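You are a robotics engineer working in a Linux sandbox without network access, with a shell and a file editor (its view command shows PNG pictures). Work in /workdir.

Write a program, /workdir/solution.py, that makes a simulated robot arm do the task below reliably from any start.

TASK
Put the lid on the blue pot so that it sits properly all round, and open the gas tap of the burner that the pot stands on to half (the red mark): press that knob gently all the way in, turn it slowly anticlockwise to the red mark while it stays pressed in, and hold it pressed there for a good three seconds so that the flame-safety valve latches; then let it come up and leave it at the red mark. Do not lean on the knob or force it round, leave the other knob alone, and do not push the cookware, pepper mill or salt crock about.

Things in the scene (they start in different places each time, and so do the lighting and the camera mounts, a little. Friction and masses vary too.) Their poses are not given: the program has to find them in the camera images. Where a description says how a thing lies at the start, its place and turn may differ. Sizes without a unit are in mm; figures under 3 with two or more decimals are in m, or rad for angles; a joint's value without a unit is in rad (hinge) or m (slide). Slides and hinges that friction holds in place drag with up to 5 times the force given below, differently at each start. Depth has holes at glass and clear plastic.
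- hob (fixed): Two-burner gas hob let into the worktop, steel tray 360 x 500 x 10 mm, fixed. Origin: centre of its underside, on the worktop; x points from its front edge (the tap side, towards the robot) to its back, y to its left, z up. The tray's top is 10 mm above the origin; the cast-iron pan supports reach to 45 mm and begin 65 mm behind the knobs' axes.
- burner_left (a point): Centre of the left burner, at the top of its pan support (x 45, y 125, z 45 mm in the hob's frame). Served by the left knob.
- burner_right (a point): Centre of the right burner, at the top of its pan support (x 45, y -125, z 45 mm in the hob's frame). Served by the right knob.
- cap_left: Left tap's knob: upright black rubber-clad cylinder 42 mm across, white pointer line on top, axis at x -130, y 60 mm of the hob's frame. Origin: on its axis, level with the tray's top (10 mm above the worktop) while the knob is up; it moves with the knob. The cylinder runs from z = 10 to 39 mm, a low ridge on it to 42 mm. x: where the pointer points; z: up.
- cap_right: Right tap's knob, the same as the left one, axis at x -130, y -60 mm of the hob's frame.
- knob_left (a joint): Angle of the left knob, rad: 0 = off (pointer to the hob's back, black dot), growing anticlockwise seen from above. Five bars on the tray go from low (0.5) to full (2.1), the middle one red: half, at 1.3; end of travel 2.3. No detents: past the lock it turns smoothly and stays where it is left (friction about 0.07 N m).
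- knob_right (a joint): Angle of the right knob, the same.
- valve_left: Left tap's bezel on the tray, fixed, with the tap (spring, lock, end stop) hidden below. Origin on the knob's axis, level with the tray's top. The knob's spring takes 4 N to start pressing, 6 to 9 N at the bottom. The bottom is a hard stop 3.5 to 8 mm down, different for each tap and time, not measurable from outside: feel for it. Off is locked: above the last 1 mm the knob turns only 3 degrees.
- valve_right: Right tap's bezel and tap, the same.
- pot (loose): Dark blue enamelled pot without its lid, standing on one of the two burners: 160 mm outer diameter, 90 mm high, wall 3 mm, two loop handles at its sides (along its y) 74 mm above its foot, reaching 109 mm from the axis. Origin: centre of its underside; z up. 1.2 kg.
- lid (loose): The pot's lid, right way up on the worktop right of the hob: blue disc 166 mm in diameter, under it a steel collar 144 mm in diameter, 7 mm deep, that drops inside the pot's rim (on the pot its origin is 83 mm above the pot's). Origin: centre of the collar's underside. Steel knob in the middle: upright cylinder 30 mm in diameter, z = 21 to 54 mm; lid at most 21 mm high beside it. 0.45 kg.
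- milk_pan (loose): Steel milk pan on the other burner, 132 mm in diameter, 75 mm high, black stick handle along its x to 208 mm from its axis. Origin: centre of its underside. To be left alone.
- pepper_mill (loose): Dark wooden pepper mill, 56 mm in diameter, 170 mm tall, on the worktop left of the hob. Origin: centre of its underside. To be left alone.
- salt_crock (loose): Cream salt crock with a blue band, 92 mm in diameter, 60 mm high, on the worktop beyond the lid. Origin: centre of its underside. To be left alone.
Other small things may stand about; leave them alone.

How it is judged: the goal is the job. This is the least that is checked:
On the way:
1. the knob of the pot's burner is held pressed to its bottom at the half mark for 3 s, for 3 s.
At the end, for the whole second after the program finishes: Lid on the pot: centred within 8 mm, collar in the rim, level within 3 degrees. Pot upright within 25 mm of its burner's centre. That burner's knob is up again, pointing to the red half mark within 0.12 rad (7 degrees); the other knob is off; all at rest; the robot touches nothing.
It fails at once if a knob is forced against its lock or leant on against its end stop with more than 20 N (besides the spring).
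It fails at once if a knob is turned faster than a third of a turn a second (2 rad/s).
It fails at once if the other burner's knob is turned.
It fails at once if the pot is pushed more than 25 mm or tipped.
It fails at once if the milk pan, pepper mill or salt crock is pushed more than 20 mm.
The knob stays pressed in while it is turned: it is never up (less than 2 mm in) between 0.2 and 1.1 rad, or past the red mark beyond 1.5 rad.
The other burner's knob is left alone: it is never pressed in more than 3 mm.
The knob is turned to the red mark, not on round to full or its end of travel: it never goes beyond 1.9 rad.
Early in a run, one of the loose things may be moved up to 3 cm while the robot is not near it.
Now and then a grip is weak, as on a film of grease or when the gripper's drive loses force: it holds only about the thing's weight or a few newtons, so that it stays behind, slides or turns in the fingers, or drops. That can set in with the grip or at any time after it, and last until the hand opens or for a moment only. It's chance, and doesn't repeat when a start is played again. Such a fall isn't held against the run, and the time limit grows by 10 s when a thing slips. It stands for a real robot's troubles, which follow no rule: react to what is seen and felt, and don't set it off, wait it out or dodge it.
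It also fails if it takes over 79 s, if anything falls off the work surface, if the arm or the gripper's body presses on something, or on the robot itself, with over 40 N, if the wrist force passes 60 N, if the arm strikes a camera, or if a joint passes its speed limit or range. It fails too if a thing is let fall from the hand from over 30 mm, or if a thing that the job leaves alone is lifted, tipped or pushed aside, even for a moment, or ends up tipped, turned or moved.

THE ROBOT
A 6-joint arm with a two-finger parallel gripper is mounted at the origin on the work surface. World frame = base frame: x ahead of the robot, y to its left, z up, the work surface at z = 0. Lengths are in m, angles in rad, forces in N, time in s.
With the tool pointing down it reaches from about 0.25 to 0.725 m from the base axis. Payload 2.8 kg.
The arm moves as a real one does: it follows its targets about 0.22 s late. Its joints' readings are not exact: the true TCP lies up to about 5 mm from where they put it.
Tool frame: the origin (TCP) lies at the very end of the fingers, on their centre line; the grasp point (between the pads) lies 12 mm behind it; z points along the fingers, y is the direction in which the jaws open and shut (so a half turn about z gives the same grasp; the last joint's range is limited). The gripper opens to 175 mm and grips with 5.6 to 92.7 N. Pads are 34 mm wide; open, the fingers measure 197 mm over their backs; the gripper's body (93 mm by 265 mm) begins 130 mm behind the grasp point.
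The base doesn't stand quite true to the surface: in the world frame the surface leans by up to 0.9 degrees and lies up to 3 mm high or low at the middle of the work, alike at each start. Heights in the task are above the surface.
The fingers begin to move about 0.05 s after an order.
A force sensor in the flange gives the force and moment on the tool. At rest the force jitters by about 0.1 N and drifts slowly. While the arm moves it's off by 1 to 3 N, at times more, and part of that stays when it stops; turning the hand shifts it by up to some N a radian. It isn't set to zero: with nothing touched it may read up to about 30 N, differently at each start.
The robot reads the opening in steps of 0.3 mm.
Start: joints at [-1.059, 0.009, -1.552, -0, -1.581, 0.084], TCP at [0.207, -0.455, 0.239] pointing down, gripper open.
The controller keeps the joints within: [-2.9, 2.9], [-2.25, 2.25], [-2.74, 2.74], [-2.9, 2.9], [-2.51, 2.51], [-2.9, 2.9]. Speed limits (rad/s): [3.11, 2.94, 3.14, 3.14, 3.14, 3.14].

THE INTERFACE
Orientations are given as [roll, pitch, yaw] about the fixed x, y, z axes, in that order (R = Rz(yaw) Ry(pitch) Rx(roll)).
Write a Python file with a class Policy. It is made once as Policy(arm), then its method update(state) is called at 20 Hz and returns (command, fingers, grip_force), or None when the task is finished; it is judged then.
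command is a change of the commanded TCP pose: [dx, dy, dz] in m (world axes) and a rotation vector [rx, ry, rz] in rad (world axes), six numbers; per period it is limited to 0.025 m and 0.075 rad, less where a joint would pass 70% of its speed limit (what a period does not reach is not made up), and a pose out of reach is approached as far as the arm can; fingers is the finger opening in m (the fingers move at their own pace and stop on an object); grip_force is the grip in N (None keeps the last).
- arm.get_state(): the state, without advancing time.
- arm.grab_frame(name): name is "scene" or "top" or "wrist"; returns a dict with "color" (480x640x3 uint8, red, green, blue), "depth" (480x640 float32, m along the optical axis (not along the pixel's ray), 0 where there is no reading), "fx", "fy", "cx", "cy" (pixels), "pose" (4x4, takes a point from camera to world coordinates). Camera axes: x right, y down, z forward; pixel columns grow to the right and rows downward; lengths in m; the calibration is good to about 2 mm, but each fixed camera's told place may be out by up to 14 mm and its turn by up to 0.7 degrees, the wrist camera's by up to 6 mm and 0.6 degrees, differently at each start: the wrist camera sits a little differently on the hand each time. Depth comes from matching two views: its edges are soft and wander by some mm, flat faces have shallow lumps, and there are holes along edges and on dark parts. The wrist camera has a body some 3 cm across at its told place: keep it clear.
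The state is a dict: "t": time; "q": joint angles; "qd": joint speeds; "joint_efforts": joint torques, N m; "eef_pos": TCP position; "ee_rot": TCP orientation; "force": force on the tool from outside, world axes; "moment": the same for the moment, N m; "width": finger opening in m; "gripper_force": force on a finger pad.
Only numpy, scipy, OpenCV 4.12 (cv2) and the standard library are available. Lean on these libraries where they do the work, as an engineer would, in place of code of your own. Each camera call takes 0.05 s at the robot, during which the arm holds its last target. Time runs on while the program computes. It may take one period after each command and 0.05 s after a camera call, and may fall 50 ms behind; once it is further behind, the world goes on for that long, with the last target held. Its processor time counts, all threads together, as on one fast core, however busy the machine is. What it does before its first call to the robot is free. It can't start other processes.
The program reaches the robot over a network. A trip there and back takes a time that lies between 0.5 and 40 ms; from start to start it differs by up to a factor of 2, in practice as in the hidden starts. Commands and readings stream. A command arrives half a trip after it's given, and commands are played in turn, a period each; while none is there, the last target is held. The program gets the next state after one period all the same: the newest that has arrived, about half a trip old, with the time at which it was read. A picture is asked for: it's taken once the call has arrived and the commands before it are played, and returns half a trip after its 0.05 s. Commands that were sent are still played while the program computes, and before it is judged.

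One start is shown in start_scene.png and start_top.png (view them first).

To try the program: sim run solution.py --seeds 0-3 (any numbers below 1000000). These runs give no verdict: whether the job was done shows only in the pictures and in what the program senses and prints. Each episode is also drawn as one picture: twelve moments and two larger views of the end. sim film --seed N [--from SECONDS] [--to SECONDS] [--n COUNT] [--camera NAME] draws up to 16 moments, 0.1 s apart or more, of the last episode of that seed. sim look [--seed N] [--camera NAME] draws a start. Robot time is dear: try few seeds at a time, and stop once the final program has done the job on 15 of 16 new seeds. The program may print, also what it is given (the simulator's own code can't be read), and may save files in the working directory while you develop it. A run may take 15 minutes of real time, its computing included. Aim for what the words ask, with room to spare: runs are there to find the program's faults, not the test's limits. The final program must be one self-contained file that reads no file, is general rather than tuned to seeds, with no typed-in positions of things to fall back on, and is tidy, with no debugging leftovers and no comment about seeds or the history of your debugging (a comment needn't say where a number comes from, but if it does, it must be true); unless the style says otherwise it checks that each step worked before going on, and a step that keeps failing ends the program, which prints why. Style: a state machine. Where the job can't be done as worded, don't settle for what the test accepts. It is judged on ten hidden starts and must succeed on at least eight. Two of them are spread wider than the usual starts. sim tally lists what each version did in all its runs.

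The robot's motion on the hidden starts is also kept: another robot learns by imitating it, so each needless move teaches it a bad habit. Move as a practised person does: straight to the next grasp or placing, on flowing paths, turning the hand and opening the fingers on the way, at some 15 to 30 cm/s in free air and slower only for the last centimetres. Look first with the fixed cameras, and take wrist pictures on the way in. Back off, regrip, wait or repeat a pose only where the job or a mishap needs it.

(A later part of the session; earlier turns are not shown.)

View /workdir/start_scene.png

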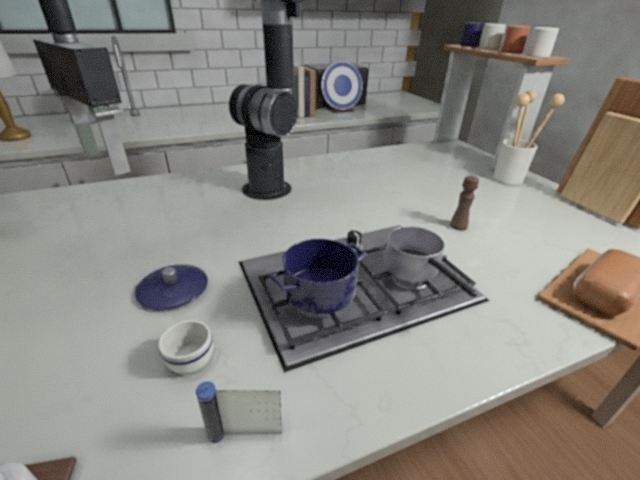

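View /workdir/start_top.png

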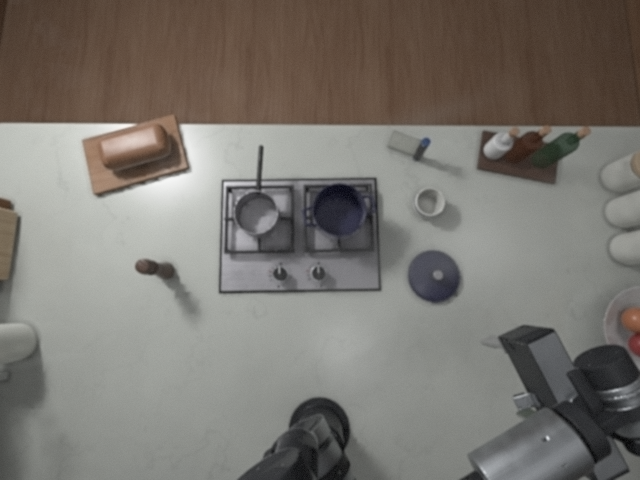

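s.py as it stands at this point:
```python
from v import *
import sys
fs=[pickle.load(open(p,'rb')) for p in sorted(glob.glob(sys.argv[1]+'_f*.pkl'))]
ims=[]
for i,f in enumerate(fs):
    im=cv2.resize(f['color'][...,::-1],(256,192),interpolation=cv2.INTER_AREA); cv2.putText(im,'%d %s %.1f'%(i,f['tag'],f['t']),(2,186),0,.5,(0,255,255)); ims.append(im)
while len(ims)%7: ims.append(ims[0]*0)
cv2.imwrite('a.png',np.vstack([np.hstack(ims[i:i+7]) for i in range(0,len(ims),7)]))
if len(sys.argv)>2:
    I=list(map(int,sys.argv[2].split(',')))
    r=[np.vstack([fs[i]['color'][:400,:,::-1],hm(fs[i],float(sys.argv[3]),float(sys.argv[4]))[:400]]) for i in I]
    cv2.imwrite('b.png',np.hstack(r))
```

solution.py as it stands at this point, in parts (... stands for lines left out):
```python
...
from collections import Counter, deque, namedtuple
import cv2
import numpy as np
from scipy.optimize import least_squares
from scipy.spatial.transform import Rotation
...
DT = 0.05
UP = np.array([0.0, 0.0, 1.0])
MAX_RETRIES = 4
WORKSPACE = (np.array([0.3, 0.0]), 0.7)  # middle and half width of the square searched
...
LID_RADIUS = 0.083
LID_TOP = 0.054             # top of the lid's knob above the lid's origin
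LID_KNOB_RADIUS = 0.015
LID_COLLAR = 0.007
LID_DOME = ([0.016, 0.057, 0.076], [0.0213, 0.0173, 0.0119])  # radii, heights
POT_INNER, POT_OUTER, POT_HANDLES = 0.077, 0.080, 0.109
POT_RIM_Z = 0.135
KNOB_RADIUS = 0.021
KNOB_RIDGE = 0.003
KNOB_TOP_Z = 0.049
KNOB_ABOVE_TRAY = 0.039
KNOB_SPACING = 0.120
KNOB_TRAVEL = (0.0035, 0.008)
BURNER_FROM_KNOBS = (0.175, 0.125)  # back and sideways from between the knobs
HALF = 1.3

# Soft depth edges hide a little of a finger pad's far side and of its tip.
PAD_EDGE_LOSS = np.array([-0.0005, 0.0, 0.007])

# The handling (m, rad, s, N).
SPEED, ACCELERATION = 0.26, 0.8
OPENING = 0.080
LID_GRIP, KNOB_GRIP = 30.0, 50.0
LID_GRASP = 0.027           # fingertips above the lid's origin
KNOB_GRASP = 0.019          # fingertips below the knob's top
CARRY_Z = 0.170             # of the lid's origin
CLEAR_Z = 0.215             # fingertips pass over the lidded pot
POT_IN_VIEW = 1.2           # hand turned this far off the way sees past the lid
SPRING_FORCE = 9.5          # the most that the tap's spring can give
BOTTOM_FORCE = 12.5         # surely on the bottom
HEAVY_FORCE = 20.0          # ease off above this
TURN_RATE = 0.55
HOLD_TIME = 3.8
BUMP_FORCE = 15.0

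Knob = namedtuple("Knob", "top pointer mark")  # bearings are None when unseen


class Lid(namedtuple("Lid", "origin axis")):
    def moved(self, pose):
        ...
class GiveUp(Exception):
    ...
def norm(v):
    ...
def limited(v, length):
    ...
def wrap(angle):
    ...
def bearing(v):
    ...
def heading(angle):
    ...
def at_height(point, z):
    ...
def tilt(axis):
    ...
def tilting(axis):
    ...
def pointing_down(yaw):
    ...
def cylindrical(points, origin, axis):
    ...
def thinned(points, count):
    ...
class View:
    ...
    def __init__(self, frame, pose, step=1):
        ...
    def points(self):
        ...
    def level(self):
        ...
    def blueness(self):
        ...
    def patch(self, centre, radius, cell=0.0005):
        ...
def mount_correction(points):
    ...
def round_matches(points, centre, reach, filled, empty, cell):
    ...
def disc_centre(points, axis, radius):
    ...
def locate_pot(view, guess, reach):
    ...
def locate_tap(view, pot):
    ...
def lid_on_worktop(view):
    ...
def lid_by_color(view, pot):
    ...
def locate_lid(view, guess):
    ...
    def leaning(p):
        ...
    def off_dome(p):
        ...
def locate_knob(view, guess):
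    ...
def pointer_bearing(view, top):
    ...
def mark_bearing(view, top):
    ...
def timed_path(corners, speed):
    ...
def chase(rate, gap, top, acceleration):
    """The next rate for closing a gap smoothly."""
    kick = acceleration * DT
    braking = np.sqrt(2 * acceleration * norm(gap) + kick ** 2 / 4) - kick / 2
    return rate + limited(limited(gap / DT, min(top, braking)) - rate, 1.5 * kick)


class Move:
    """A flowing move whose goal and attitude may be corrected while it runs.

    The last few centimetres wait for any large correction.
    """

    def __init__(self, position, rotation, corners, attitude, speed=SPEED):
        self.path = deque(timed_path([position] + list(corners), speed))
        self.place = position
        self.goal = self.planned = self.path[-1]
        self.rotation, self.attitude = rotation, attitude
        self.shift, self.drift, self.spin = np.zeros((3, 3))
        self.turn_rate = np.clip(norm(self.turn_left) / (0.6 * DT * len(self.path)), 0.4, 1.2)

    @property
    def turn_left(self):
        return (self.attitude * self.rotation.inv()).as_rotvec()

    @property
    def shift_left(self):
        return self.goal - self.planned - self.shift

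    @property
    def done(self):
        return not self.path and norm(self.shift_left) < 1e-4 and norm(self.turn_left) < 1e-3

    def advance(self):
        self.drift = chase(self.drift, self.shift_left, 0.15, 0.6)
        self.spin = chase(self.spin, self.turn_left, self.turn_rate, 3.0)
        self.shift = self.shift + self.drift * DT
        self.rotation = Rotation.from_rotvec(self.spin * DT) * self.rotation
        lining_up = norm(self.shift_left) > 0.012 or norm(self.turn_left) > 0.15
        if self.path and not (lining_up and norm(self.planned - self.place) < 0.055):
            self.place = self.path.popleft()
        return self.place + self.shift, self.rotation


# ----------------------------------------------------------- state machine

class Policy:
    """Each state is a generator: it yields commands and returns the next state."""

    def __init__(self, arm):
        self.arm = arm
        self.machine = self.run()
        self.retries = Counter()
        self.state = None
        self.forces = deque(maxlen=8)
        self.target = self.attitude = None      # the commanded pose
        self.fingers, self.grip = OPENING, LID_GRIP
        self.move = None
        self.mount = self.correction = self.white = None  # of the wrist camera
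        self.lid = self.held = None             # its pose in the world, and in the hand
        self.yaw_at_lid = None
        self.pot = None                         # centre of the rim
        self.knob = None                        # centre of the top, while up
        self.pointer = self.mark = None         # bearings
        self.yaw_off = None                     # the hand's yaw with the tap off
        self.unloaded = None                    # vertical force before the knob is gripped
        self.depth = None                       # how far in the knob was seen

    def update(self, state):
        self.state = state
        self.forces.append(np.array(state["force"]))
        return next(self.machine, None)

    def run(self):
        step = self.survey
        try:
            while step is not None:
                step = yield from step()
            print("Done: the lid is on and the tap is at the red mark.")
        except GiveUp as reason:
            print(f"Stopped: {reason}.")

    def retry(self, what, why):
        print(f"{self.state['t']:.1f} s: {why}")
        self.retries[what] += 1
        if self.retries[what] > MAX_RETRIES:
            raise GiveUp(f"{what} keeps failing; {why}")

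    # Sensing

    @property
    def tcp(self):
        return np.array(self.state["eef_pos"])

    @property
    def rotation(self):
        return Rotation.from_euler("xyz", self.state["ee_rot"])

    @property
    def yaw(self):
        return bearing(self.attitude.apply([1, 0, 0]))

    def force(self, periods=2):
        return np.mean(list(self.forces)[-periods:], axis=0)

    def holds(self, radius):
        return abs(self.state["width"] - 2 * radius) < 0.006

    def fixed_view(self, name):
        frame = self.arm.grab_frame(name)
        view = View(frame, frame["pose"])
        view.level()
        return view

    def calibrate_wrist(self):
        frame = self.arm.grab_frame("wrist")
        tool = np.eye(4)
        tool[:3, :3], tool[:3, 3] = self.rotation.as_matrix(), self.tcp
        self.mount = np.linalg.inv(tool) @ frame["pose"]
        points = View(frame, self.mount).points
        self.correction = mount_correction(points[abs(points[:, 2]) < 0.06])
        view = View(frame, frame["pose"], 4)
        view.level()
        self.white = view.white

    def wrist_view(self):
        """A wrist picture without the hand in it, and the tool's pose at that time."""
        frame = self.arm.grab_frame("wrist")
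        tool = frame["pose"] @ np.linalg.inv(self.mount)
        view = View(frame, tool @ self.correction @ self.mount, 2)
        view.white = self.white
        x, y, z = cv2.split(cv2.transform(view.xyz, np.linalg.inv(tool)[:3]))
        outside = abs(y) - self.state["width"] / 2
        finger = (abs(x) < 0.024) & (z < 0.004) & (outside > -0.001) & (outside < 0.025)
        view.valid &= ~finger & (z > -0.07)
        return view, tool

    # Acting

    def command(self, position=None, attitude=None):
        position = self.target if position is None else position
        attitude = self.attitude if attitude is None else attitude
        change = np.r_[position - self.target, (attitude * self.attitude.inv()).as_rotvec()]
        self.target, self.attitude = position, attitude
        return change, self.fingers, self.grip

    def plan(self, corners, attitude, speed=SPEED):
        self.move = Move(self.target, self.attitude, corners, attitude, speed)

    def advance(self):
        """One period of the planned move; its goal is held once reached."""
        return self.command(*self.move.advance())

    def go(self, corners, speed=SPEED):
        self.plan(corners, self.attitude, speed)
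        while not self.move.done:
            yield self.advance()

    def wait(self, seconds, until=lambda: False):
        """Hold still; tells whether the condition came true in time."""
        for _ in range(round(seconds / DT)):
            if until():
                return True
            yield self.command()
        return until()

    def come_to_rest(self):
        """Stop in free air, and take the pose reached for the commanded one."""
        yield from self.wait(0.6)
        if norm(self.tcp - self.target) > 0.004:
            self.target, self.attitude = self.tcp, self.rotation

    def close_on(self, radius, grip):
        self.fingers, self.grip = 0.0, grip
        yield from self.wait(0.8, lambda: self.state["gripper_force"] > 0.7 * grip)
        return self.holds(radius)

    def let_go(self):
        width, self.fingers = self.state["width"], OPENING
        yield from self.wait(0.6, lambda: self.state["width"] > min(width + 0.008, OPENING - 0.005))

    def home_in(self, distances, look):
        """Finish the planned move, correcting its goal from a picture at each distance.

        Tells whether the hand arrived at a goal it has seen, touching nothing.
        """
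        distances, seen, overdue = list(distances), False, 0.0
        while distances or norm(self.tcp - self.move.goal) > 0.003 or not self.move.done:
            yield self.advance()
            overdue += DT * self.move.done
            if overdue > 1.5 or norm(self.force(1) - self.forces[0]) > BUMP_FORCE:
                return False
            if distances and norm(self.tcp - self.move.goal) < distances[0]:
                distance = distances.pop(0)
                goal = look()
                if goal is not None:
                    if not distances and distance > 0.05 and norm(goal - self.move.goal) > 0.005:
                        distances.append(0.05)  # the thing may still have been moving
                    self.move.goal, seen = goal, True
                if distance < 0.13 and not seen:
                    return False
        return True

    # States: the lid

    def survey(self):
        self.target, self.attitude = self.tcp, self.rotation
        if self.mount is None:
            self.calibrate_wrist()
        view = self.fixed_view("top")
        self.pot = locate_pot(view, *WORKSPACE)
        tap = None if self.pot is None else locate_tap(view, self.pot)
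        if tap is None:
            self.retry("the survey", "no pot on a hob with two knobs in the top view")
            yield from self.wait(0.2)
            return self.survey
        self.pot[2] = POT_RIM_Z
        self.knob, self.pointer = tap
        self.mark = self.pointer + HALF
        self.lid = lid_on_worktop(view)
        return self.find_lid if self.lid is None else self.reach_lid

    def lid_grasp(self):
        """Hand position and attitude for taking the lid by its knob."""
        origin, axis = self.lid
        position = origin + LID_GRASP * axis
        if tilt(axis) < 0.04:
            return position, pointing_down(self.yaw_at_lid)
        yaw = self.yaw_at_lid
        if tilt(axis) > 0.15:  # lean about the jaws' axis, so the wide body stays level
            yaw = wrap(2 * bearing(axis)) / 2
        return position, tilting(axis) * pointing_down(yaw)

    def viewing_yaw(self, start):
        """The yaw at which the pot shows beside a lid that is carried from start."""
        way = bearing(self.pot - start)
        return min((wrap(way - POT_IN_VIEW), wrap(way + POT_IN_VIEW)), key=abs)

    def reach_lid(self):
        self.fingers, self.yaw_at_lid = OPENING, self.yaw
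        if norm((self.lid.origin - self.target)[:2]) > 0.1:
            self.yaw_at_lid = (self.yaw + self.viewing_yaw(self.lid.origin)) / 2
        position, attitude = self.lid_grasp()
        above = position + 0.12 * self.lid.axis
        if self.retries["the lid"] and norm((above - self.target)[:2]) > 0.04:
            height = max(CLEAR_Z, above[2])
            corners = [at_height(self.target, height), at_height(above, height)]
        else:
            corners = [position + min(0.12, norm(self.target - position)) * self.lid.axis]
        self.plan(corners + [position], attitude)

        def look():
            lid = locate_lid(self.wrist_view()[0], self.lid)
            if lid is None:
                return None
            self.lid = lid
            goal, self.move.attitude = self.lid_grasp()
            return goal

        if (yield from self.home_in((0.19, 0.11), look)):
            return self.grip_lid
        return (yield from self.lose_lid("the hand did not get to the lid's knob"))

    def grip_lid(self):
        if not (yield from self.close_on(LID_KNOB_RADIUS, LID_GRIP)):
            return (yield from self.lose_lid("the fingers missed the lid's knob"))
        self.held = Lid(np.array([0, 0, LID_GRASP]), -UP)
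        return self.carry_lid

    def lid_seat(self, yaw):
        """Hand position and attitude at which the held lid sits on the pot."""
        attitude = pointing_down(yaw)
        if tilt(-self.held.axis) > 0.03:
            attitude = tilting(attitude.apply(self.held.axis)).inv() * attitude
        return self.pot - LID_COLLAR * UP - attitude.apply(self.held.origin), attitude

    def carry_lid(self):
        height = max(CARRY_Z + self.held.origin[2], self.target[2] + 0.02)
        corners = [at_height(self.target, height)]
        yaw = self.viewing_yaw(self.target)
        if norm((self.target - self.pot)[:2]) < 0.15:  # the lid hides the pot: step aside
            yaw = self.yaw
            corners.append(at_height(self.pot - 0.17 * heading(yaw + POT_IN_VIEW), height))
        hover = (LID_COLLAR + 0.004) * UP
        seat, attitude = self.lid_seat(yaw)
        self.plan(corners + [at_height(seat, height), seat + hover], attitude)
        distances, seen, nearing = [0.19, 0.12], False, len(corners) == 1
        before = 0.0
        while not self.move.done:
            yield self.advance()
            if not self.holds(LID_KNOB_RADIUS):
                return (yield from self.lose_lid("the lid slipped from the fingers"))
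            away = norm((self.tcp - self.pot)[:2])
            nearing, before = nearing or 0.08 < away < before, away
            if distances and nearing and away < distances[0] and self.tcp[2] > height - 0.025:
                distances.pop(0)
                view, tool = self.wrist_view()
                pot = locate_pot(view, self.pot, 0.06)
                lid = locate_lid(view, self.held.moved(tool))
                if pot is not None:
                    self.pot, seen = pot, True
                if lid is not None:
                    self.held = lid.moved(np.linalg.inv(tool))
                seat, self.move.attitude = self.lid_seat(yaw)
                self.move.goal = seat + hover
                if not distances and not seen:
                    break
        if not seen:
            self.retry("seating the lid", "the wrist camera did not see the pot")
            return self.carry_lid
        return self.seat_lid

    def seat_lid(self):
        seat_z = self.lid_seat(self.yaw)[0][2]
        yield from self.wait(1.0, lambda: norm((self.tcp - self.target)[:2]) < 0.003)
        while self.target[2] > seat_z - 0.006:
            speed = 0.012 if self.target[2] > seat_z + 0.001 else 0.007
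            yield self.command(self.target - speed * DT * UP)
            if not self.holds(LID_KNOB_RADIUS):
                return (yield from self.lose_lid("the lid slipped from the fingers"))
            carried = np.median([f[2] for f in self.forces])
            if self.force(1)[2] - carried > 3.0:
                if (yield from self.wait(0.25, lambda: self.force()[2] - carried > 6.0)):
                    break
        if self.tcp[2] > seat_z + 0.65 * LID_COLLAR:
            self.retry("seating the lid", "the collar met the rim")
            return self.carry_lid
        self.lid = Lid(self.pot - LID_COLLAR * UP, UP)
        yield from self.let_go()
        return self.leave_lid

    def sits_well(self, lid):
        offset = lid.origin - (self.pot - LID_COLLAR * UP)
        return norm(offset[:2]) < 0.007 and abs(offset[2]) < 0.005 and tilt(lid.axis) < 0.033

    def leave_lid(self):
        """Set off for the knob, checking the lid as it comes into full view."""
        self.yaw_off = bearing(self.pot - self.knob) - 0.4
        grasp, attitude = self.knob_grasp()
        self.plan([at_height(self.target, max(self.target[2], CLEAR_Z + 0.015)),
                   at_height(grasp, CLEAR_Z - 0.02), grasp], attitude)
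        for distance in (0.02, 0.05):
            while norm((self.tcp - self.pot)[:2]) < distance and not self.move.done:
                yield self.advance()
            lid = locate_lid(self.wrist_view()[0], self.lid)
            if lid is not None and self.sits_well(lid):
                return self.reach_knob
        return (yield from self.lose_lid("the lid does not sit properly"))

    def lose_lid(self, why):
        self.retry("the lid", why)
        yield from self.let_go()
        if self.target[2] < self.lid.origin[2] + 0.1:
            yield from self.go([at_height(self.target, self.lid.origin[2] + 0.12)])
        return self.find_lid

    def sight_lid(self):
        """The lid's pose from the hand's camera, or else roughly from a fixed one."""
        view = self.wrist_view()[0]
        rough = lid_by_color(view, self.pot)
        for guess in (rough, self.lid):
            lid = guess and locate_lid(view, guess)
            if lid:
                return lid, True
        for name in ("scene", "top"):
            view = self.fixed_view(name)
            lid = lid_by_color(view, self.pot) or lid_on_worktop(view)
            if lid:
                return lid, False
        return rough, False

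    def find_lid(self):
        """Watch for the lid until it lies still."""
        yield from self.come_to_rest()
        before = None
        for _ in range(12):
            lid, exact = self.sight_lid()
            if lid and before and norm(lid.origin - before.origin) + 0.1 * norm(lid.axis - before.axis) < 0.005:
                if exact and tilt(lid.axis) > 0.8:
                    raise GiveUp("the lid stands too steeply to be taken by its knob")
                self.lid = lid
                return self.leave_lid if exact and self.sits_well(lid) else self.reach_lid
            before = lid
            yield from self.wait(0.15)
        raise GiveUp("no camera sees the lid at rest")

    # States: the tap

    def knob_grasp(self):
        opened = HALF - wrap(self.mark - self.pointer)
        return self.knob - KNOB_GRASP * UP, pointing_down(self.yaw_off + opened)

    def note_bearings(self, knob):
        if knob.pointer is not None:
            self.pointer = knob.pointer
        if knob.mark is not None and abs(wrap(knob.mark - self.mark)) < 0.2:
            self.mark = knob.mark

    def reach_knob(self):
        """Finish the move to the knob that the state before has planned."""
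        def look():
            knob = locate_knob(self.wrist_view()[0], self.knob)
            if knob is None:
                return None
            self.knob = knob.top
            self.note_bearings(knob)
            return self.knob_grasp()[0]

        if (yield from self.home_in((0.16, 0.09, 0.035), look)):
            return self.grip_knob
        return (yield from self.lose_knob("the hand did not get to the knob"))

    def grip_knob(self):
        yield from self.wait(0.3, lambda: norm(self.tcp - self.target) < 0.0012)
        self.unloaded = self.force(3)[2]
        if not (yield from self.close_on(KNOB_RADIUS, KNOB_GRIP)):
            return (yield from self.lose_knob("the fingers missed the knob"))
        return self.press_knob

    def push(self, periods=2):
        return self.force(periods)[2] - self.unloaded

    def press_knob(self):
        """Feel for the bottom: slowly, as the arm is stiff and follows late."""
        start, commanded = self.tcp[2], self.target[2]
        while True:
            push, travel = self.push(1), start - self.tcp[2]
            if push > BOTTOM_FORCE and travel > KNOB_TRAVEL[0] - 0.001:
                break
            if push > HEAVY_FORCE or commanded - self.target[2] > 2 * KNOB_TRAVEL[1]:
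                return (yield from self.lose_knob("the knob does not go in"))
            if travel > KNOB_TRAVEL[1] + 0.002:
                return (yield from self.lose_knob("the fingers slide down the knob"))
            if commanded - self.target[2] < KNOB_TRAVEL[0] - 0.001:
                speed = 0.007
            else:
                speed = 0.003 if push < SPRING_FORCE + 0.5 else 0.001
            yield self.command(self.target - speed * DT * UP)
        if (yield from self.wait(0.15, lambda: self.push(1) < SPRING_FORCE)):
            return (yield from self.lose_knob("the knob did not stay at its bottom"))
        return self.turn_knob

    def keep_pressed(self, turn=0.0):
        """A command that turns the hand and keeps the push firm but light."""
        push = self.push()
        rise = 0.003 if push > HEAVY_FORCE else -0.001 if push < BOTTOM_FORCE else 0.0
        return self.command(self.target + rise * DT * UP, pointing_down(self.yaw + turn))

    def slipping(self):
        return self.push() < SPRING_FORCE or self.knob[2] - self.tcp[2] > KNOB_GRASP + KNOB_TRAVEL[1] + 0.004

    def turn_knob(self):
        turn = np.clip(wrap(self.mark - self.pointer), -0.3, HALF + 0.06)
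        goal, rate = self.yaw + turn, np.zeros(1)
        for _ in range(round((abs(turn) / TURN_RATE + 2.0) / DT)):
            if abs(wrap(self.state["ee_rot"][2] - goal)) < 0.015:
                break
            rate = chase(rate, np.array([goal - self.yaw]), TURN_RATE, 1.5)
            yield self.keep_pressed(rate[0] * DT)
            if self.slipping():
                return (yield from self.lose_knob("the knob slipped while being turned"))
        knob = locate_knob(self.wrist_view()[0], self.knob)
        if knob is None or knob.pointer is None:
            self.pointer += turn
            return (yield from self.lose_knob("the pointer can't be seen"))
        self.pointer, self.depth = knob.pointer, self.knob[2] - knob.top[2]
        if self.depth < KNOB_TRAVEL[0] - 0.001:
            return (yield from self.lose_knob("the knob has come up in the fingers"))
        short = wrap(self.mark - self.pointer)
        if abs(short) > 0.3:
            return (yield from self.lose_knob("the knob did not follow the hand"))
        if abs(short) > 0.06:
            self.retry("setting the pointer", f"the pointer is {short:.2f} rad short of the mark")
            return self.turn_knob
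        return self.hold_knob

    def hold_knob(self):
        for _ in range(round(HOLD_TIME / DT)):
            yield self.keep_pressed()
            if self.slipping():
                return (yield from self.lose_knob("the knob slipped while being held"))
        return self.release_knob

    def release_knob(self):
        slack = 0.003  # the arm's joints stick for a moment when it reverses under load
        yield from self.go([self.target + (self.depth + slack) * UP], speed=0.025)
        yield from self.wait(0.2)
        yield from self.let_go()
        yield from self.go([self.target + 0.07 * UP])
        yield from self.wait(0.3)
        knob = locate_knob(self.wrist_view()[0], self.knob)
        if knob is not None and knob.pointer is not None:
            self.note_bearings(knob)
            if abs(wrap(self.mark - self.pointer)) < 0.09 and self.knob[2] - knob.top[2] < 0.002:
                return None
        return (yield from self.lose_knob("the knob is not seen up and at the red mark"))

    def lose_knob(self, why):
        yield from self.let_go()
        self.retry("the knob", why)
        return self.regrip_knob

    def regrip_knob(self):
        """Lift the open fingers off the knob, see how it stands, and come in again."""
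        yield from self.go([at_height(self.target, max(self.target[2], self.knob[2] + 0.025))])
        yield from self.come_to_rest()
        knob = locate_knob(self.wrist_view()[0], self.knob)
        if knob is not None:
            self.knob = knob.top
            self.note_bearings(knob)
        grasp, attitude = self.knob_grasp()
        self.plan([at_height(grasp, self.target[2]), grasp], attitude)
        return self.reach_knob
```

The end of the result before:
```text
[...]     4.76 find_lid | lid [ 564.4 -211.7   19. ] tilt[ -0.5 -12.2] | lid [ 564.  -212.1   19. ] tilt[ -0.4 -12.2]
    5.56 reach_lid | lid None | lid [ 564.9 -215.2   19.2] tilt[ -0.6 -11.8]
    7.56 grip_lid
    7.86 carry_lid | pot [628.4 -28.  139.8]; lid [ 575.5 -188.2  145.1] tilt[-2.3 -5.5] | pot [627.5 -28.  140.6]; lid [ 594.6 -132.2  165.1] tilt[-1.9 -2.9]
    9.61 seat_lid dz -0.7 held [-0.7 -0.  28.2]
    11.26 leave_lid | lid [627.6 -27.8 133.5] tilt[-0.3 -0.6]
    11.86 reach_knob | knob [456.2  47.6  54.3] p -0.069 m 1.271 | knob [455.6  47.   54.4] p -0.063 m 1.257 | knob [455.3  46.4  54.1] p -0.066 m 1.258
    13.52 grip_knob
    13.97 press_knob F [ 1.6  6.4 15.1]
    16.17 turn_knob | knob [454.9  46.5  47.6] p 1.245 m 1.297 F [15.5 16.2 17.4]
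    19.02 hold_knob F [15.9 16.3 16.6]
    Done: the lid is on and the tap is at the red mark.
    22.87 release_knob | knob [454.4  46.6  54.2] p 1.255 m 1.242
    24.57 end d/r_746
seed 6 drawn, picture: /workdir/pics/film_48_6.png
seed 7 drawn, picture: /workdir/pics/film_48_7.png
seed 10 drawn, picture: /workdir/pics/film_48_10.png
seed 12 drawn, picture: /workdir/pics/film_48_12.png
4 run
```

```bash
cd /workdir; sim film --seed 6 --from 4.6 --to 11 --n 12; python3 s.py d/r_988
```

View /workdir/a.png

```text
picture: /workdir/pics/part_0_6.png
```

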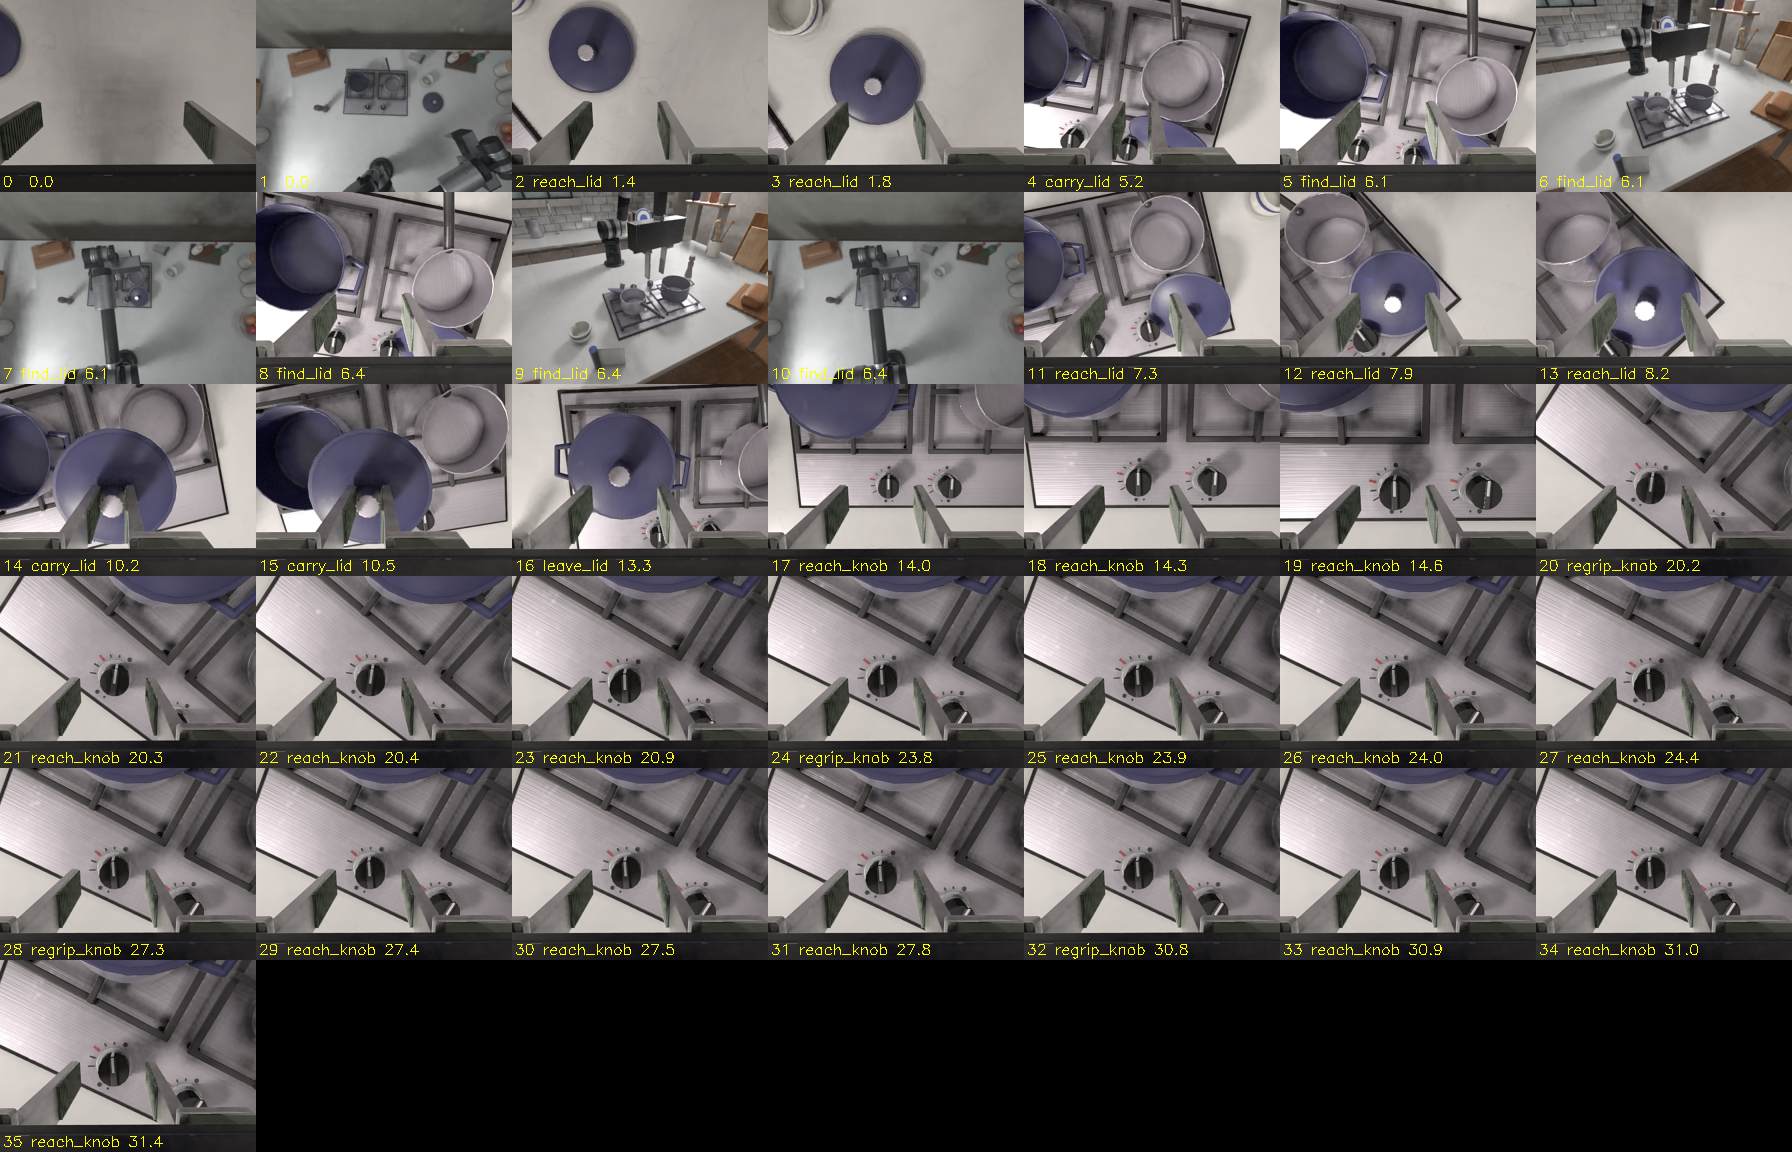

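```bash
cd /workdir; python3 - <<'E'
s=open('solution.py').read()
def rep(a,b):
    global s
    assert s.count(a)==1,(s.count(a),a); s=s.replace(a,b)
a=s.index("    # States: the tap")
s=s[:a]+'''    # States: the tap

    def knob_grasp(self):
        opened = HALF - wrap(self.mark - self.pointer)
        return self.knob - KNOB_GRASP * UP, pointing_down(self.yaw_off + opened)

    def note_pointer(self, knob):
        """Take a pointer reading, unless it lies where the knob has never been turned."""
        if knob.pointer is not None:
            if -0.15 < wrap(knob.pointer - self.mark + HALF) < self.furthest + 0.15:
                self.pointer = knob.pointer

    def look_at_free_knob(self):
        """Tells whether the knob was seen. Part way round, its lock may hold it down."""
        knob = locate_knob(self.wrist_view()[0], self.knob)
        if knob is None:
            return False
        self.knob = knob.top
        if not self.furthest:
            self.up_z = knob.top[2]
        if knob.mark is not None and abs(wrap(knob.mark - self.mark)) < 0.15:
            self.mark = knob.mark
        self.note_pointer(knob)
        return True

    def reach_knob(self):
        """Finish the move to the knob that the state before has planned."""
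        def look():
            return self.knob_grasp()[0] if self.look_at_free_knob() else None

        if (yield from self.home_in((0.16, 0.09, 0.035), look)):
            return self.grip_knob
        return (yield from self.lose_knob("the hand did not get to the knob"))

    def grip_knob(self):
        yield from self.wait(0.3, lambda: norm(self.tcp - self.target) < 0.0012)
        self.unloaded = self.force(3)[2]
        if not (yield from self.close_on(KNOB_RADIUS, KNOB_GRIP)):
            return (yield from self.lose_knob("the fingers missed the knob"))
        self.hand_up_z = self.tcp[2] + self.up_z - self.knob[2]
        return self.press_knob

    def push(self, periods=2):
        return self.force(periods)[2] - self.unloaded

    def travel(self):
        """How far in the knob is, if the fingers have not slid."""
        return self.hand_up_z - self.tcp[2]

    def press_knob(self):
        """Feel for the bottom: slowly, as the arm is stiff and follows late."""
        least, most = KNOB_TRAVEL[0] - 0.001, KNOB_TRAVEL[1] + 0.002
        while self.push(1) < BOTTOM_FORCE or self.travel() < least:
            ordered = self.hand_up_z - self.target[2]
            if self.push(1) > HEAVY_FORCE or ordered > 2 * KNOB_TRAVEL[1]:
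                return (yield from self.lose_knob("the knob does not go in"))
            if self.travel() > most:
                return (yield from self.lose_knob("the fingers slide down the knob"))
            if ordered < least:
                speed = 0.007
            else:
                speed = 0.003 if self.push(1) < SPRING_FORCE + 0.5 else 0.001
            yield self.command(self.target - speed * DT * UP)
        if (yield from self.wait(0.15, self.slipping)):
            return (yield from self.lose_knob("the knob did not stay at its bottom"))
        return self.turn_knob

    def keep_pressed(self, turn=0.0):
        """A command that turns the hand and keeps the push firm but light."""
        push = self.push()
        rise = 0.003 if push > HEAVY_FORCE else -0.001 if push < BOTTOM_FORCE else 0.0
        return self.command(self.target + rise * DT * UP, pointing_down(self.yaw + turn))

    def slipping(self):
        return self.push() < SPRING_FORCE or self.travel() > KNOB_TRAVEL[1] + 0.003

    def turn_knob(self):
        turn = np.clip(wrap(self.mark - self.pointer), -0.3, HALF + 0.06)
        goal, rate = self.yaw + turn, np.zeros(1)
        torques = deque(maxlen=6)
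        for _ in range(round((abs(turn) / TURN_RATE + 2.0) / DT)):
            if abs(wrap(self.state["ee_rot"][2] - goal)) < 0.015:
                break
            torques.append(self.state["moment"][2])
            rate = chase(rate, np.array([goal - self.yaw]), TURN_RATE, 1.5)
            self.pointer += rate[0] * DT
            self.furthest = max(self.furthest, HALF - wrap(self.mark - self.pointer))
            yield self.keep_pressed(rate[0] * DT)
            if self.slipping():
                return (yield from self.lose_knob("the knob slipped while being turned"))
            if np.ptp(torques) > JAM_TORQUE:
                return (yield from self.lose_knob("the knob resists turning"))
        knob = locate_knob(self.wrist_view()[0], self.knob)
        self.depth = self.travel()
        if knob is not None:
            self.depth = self.up_z - knob.top[2]
            self.note_pointer(knob)
        short = wrap(self.mark - self.pointer)
        if self.depth < KNOB_TRAVEL[0] - 0.001 or abs(short) > 0.3:
            return (yield from self.lose_knob("the knob did not follow the hand"))
        if abs(short) > 0.06:
            self.retry("setting the pointer", f"the pointer is {short:.2f} rad short of the mark")
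            return self.turn_knob
        return self.hold_knob

    def hold_knob(self):
        for _ in range(round(HOLD_TIME / DT)):
            yield self.keep_pressed()
            if self.slipping():
                return (yield from self.lose_knob("the knob slipped while being held"))
        return self.release_knob

    def release_knob(self):
        slack = 0.003  # the arm's joints stick when it reverses under load
        yield from self.go([self.target + (self.depth + slack) * UP], speed=0.025)
        yield from self.wait(0.2)
        yield from self.let_go(KNOB_RELEASE)
        yield from self.go([self.target + 0.07 * UP])
        yield from self.wait(0.3)
        if (self.look_at_free_knob() and self.up_z - self.knob[2] < 0.002
                and abs(wrap(self.mark - self.pointer)) < 0.1):
            return None
        return (yield from self.lose_knob("the knob is not seen up and at the red mark"))

    def lose_knob(self, why):
        yield from self.let_go(KNOB_RELEASE)
        yield from self.go([at_height(self.target, max(self.target[2], self.knob[2] + 0.025))])
        self.retry("the knob", why)
        return self.regrip_knob

    def regrip_knob(self):
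        """See how the knob stands, and come in again."""
        yield from self.come_to_rest()
        self.look_at_free_knob()
        grasp, attitude = self.knob_grasp()
        self.plan([at_height(grasp, self.target[2]), grasp], attitude)
        return self.reach_knob
'''
rep("OPENING = 0.080\n","OPENING = 0.080\nKNOB_RELEASE = 0.068        # an opening that stays clear of the pan supports\n")
rep("TURN_RATE = 0.55\n","JAM_TORQUE = 0.65           # N m, a sudden rise that friction can't explain\nTURN_RATE = 0.55\n")
rep('''    def let_go(self):
        width, self.fingers = self.state["width"], OPENING
        yield from self.wait(0.6, lambda: self.state["width"] > min(width + 0.008, OPENING - 0.005))''','''    def let_go(self, opening=OPENING):
        clear, self.fingers = min(self.state["width"] + 0.008, opening - 0.005), opening
        yield from self.wait(0.6, lambda: self.state["width"] > clear)''')
rep('''        self.knob = None                        # centre of the top, while up
        self.pointer = self.mark = None         # bearings
''','''        self.knob = None                        # centre of the top, while not gripped
        self.up_z = self.hand_up_z = None       # height of top and hand with the knob up
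        self.pointer = self.mark = None         # bearings
        self.furthest = 0.0                     # the most that the knob has been turned
''')
rep("self.yaw_off = bearing(self.pot - self.knob) - 0.4","self.yaw_off = bearing(self.pot - self.knob) - 0.45  # the wide body stays off the pot")
rep('''                distance = distances.pop(0)
                goal = look()
''','''                while distances and norm(self.tcp - self.move.goal) < distances[0]:
                    distance = distances.pop(0)
                goal = look()
''')
rep('''        seat_z = self.lid_seat(self.yaw)[0][2]
        yield from self.wait(1.0, lambda: norm((self.tcp - self.target)[:2]) < 0.003)
''','''        """Lower the lid until the pot takes its weight."""
        self.lid, seat_z = self.seated, self.lid_seat(self.yaw)[0][2]
        if not (yield from self.wait(1.0, lambda: norm((self.tcp - self.target)[:2]) < 0.003)):
            self.retry("seating the lid", "the hand did not get over the pot")
            yield from self.come_to_rest()
            yield from self.go([self.move.goal])
            return self.seat_lid
''')
rep("        self.lid = Lid(self.pot - LID_COLLAR * UP, UP)\n","")
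rep("    def lid_seat(self, yaw):",'''    @property
    def seated(self):
        return Lid(self.pot - LID_COLLAR * UP, UP)

    def lid_seat(self, yaw):''')
rep("return self.pot - LID_COLLAR * UP - attitude.apply(self.held.origin), attitude","return self.seated.origin - attitude.apply(self.held.origin), attitude")
rep("offset = lid.origin - (self.pot - LID_COLLAR * UP)","offset = lid.origin - self.seated.origin")
rep("for guess in (rough, self.lid):","for guess in (rough, self.lid, self.seated):")
rep('''        self.yaw_off = bearing''','''        self.fingers = OPENING
        self.yaw_off = bearing''') if False else None
open('solution.py','w').write(s)
E
sed -n '/# States: the lid/,/# States: the tap/p' solution.py; (cat solution.py tail.py inj.py; echo "FAULTS={988:[['carry_lid',2.45,.2],['turn_knob',1.2,.3]],522:[['carry_lid',2.3,.2],['turn_knob',2.0,.3]],33:[['carry_lid',3.3,.2],['turn_knob',0.4,.3]],455:[['seat_lid',0.1,.2],['turn_knob',0.8,.1]]}") > devi.py; rm -f d/r_*; sim run devi.py --seeds 6,7,8,13
```

```text
    # States: the lid

    def survey(self):
        self.target, self.attitude = self.tcp, self.rotation
        if self.mount is None:
            self.calibrate_wrist()
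        view = self.fixed_view("top")
        self.pot = locate_pot(view, *WORKSPACE)
        tap = None if self.pot is None else locate_tap(view, self.pot)
        if tap is None:
            self.retry("the survey", "no pot on a hob with two knobs in the top view")
            yield from self.wait(0.2)
            return self.survey
        self.pot[2] = POT_RIM_Z
        self.knob, self.pointer = tap
        self.mark = self.pointer + HALF
        self.lid = lid_on_worktop(view)
        return self.find_lid if self.lid is None else self.reach_lid

    def lid_grasp(self):
        """Hand position and attitude for taking the lid by its knob."""
        origin, axis = self.lid
        position = origin + LID_GRASP * axis
        if tilt(axis) < 0.04:
            return position, pointing_down(self.yaw_at_lid)
        yaw = self.yaw_at_lid
        if tilt(axis) > 0.15:  # lean about the jaws' axis, so the wide body stays level
            yaw = wrap(2 * bearing(axis)) / 2
        return position, tilting(axis) * pointing_down(yaw)

    def viewing_yaw(self, start):
        """The yaw at which the pot shows beside a lid that is carried from start."""
        way = bearing(self.pot - start)
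        return min((wrap(way - POT_IN_VIEW), wrap(way + POT_IN_VIEW)), key=abs)

    def reach_lid(self):
        self.fingers, self.yaw_at_lid = OPENING, self.yaw
        if norm((self.lid.origin - self.target)[:2]) > 0.1:
            self.yaw_at_lid = (self.yaw + self.viewing_yaw(self.lid.origin)) / 2
        position, attitude = self.lid_grasp()
        above = position + 0.12 * self.lid.axis
        if self.retries["the lid"] and norm((above - self.target)[:2]) > 0.04:
            height = max(CLEAR_Z, above[2])
            corners = [at_height(self.target, height), at_height(above, height)]
        else:
            corners = [position + min(0.12, norm(self.target - position)) * self.lid.axis]
        self.plan(corners + [position], attitude)

        def look():
            lid = locate_lid(self.wrist_view()[0], self.lid)
            if lid is None:
                return None
            self.lid = lid
            goal, self.move.attitude = self.lid_grasp()
            return goal

        if (yield from self.home_in((0.19, 0.11), look)):
            return self.grip_lid
        return (yield from self.lose_lid("the hand did not get to the lid's knob"))

    def grip_lid(self):
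        if not (yield from self.close_on(LID_KNOB_RADIUS, LID_GRIP)):
            return (yield from self.lose_lid("the fingers missed the lid's knob"))
        self.held = Lid(np.array([0, 0, LID_GRASP]), -UP)
        return self.carry_lid

    @property
    def seated(self):
        return Lid(self.pot - LID_COLLAR * UP, UP)

    def lid_seat(self, yaw):
        """Hand position and attitude at which the held lid sits on the pot."""
        attitude = pointing_down(yaw)
        if tilt(-self.held.axis) > 0.03:
            attitude = tilting(attitude.apply(self.held.axis)).inv() * attitude
        return self.seated.origin - attitude.apply(self.held.origin), attitude

    def carry_lid(self):
        height = max(CARRY_Z + self.held.origin[2], self.target[2] + 0.02)
        corners = [at_height(self.target, height)]
        yaw = self.viewing_yaw(self.target)
        if norm((self.target - self.pot)[:2]) < 0.15:  # the lid hides the pot: step aside
            yaw = self.yaw
            corners.append(at_height(self.pot - 0.17 * heading(yaw + POT_IN_VIEW), height))
        hover = (LID_COLLAR + 0.004) * UP
        seat, attitude = self.lid_seat(yaw)
        self.plan(corners + [at_height(seat, height), seat + hover], attitude)
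        distances, seen, nearing = [0.19, 0.12], False, len(corners) == 1
        before = 0.0
        while not self.move.done:
            yield self.advance()
            if not self.holds(LID_KNOB_RADIUS):
                return (yield from self.lose_lid("the lid slipped from the fingers"))
            away = norm((self.tcp - self.pot)[:2])
            nearing, before = nearing or 0.08 < away < before, away
            if distances and nearing and away < distances[0] and self.tcp[2] > height - 0.025:
                distances.pop(0)
                view, tool = self.wrist_view()
                pot = locate_pot(view, self.pot, 0.06)
                lid = locate_lid(view, self.held.moved(tool))
                if pot is not None:
                    self.pot, seen = pot, True
                if lid is not None:
                    self.held = lid.moved(np.linalg.inv(tool))
                seat, self.move.attitude = self.lid_seat(yaw)
                self.move.goal = seat + hover
                if not distances and not seen:
                    break
        if not seen:
            self.retry("seating the lid", "the wrist camera did not see the pot")
            return self.carry_lid
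        return self.seat_lid

    def seat_lid(self):
        """Lower the lid until the pot takes its weight."""
        self.lid, seat_z = self.seated, self.lid_seat(self.yaw)[0][2]
        if not (yield from self.wait(1.0, lambda: norm((self.tcp - self.target)[:2]) < 0.003)):
            self.retry("seating the lid", "the hand did not get over the pot")
            yield from self.come_to_rest()
            yield from self.go([self.move.goal])
            return self.seat_lid
        while self.target[2] > seat_z - 0.006:
            speed = 0.012 if self.target[2] > seat_z + 0.001 else 0.007
            yield self.command(self.target - speed * DT * UP)
            if not self.holds(LID_KNOB_RADIUS):
                return (yield from self.lose_lid("the lid slipped from the fingers"))
            carried = np.median([f[2] for f in self.forces])
            if self.force(1)[2] - carried > 3.0:
                if (yield from self.wait(0.25, lambda: self.force()[2] - carried > 6.0)):
                    break
        if self.tcp[2] > seat_z + 0.65 * LID_COLLAR:
            self.retry("seating the lid", "the collar met the rim")
            return self.carry_lid
        yield from self.let_go()
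        return self.leave_lid

    def sits_well(self, lid):
        offset = lid.origin - self.seated.origin
        return norm(offset[:2]) < 0.007 and abs(offset[2]) < 0.005 and tilt(lid.axis) < 0.033

    def leave_lid(self):
        """Set off for the knob, checking the lid as it comes into full view."""
        self.yaw_off = bearing(self.pot - self.knob) - 0.45  # the wide body stays off the pot
        grasp, attitude = self.knob_grasp()
        self.plan([at_height(self.target, max(self.target[2], CLEAR_Z + 0.015)),
                   at_height(grasp, CLEAR_Z - 0.02), grasp], attitude)
        for distance in (0.02, 0.05):
            while norm((self.tcp - self.pot)[:2]) < distance and not self.move.done:
                yield self.advance()
            lid = locate_lid(self.wrist_view()[0], self.lid)
            if lid is not None and self.sits_well(lid):
                return self.reach_knob
        return (yield from self.lose_lid("the lid does not sit properly"))

    def lose_lid(self, why):
        self.retry("the lid", why)
        yield from self.let_go()
        if self.target[2] < self.lid.origin[2] + 0.1:
            yield from self.go([at_height(self.target, self.lid.origin[2] + 0.12)])
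        return self.find_lid

    def sight_lid(self):
        """The lid's pose from the hand's camera, or else roughly from a fixed one."""
        view = self.wrist_view()[0]
        rough = lid_by_color(view, self.pot)
        for guess in (rough, self.lid, self.seated):
            lid = guess and locate_lid(view, guess)
            if lid:
                return lid, True
        for name in ("scene", "top"):
            view = self.fixed_view(name)
            lid = lid_by_color(view, self.pot) or lid_on_worktop(view)
            if lid:
                return lid, False
        return rough, False

    def find_lid(self):
        """Watch for the lid until it lies still."""
        yield from self.come_to_rest()
        before = None
        for _ in range(12):
            lid, exact = self.sight_lid()
            if lid and before and norm(lid.origin - before.origin) + 0.1 * norm(lid.axis - before.axis) < 0.005:
                if exact and tilt(lid.axis) > 0.8:
                    raise GiveUp("the lid stands too steeply to be taken by its knob")
                self.lid = lid
                return self.leave_lid if exact and self.sits_well(lid) else self.reach_lid
            before = lid
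            yield from self.wait(0.15)
        raise GiveUp("no camera sees the lid at rest")

    # States: the tap
seed 6: ran (31.72 s)
  peaks (forces smoothed over 0.04 s; joint_speed as a share of its limit): {'wrist_N': 16.9, 'joint_speed': 0.38}
  printed:
     | pot [646.3 168.6 124.7] corr [ 0.4 -1.1  3.7]
    0.00 reach_lid | lid [ 521.4 -408.9    3.4] tilt[-0.5 -0.4] | lid [ 522.  -408.6    3.2] tilt[-0.2 -0.5]
    2.45 grip_lid
    5.6 s: the lid slipped from the fingers
    2.75 carry_lid | pot [653.4 174.8 140.6]; lid [606.6 -15.5 169.4] tilt[ 0.2 -0.3] INJECT
    5.76 find_lid | lid None; lid None; lid None | lid None; lid None; lid None
    6.61 reach_lid | lid None | lid [617.5  37.1 133.1] tilt[-1.4 -6.9] | lid [617.6  36.5 133.1] tilt[-1.5 -6.9]
    9.61 grip_lid
    9.91 carry_lid | pot [653.1 174.3 140.6]; lid [616.9  33.  149.9] tilt[-0.3 -2.7] | pot [652.4 174.  141.1]; lid [636.5  65.8 170.4] tilt[0.2 0.2]
    11.22 seat_lid dz -0.7 held [-0.9  0.1 27.9]
    12.82 leave_lid | lid [652.9 174.1 134.2] tilt[-0.1 -0.4]
    13.42 reach_knob | knob [473.9 114.3  54.6] p -0.035 m 1.297 | knob [474.  113.   54.4] p -0.020 m 1.297 | knob [474.1 113.   54.2] p -0.023 m 1.297
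    15.02 grip_knob
    15.57 press_knob F [ 1.4  6.2 15. ]
    19.8 s: the knob slipped while being turned
    17.77 turn_knob INJECT F [-1.7 15.7 16.6]
    19.82 regrip_knob | knob [474.2 112.9  49.8] p 0.511 m 1.318
    20.42 reach_knob | knob [474.  113.   49.8] p 0.510 m 1.310 | knob [474.2 113.   49.9] p 0.508 m 1.324
    21.42 grip_knob
    21.82 press_knob F [ 1.7  7.  14.3]
    22.92 turn_knob | knob [474.5 113.2  48. ] p 1.312 m 1.286 F [15.  15.7 17. ]
    24.87 hold_knob F [16.4 16.7 17. ]
    Done: the lid is on and the tap is at the red mark.
    28.72 release_knob | knob [474.7 113.1  54.3] p 1.313 m 1.287
    30.37 end d/r_988
seed 7: stopped at 5.28 s: the force at the wrist passed 60 N (5.28 s)
  peaks (forces smoothed over 0.04 s; joint_speed as a share of its limit): {'wrist_N': 60.79, 'joint_speed': 0.15}
  printed:
     | pot [642.2 -38.5 122.3] corr [0.7 2.1 0.7]
    0.00 reach_lid | lid [ 455.4 -440.4    1.3] tilt[-0.2 -0.5] | lid [ 457.  -439.5    1.7] tilt[ 0.1 -0.3]
    2.21 grip_lid
    5.2 s: the lid slipped from the fingers
seed 8: stopped at 6.06 s: the force at the wrist passed 60 N (6.06 s)
  peaks (forces smoothed over 0.04 s; joint_speed as a share of its limit): {'wrist_N': 61.95, 'joint_speed': 0.18}
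  printed:
     | pot [632.1 215.8 123.5] corr [ 1.2  2.1 -0.6]
    0.00 reach_lid | lid [ 370.2 -455.7    1.5] tilt[-0.1 -0.1] | lid [ 386.3 -452.8    1.9] tilt[-0.1 -0.1] | lid [ 386.9 -452.1    2.2] tilt[ 0. -0.]
    1.96 grip_lid
    6.0 s: the lid slipped from the fingers
seed 13: ran (26.7 s, 0.08 s of it while the program computed)
  peaks (forces smoothed over 0.04 s; joint_speed as a share of its limit): {'wrist_N': 20.57, 'joint_speed': 0.27}
  printed:
     | pot [669.1 -28.4 124.6] corr [-0.6 -2.7  1.7]
    0.00 reach_lid | lid [ 462.8 -342.2    3. ] tilt[-0.5  0. ] | lid [ 463.4 -340.9    3.1] tilt[-0.3  0.2]
    2.54 grip_lid
    2.84 carry_lid | pot [661.7 -34.3 139.5]; lid [ 571.2 -176.9  168. ] tilt[-0.3  0.2] | pot [661.  -34.7 139.5]; lid [ 600.4 -130.4  168.8] tilt[-0.1  0.2]
    5.7 s: the collar met the rim
    5.29 seat_lid INJECT dz 13.1 held [-0.5 -0.2 28.1]
    5.69 carry_lid | pot [660.1 -36.8 139.9]; lid [ 600.  -124.7  158.6] tilt[-0.1  0.1] | pot [660.  -36.8 139.9]; lid [ 608.9 -114.8  159.2] tilt[-0.2  0.1]
    7.24 seat_lid dz -0.6 held [-1.  -0.1 40.6]
    8.79 leave_lid | lid [659.4 -37.5 133.4] tilt[-0.5  0. ]
    9.39 reach_knob | knob [486.7  35.6  53.9] p -0.052 m 1.265 | knob [486.4  36.2  54. ] p -0.046 m 1.260 | knob [486.6  36.7  53.8] p -0.050 m 1.265
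    10.90 grip_knob
    11.40 press_knob F [ 1.5  5.5 14.1]
    14.4 s: the knob slipped while being turned
    12.80 turn_knob INJECT F [-3.1 14.8 15.9]
    14.40 regrip_knob | knob [486.7  36.6  51.7] p 0.272 m 1.280
    15.00 reach_knob | knob [486.5  36.4  51.7] p 0.273 m 1.276 | knob [486.9  36.2  51.7] p 0.274 m 1.290
    15.95 grip_knob
    16.35 press_knob F [ 2.2  5.8 15.5]
    17.60 turn_knob | knob [486.9  37.1  50. ] p 1.274 m 1.287 F [15.4 16.5 18.6]
    19.90 hold_knob F [17.  17.3 17.7]
    Done: the lid is on and the tap is at the red mark.
    23.75 release_knob | knob [487.4  36.6  53.9] p 1.288 m 1.261
    25.35 end d/r_455
seed 6 drawn, picture: /workdir/pics/film_52_6.png
seed 7 drawn, picture: /workdir/pics/film_52_7.png
seed 8 drawn, picture: /workdir/pics/film_52_8.png
seed 13 drawn, picture: /workdir/pics/film_52_13.png
4 run
```

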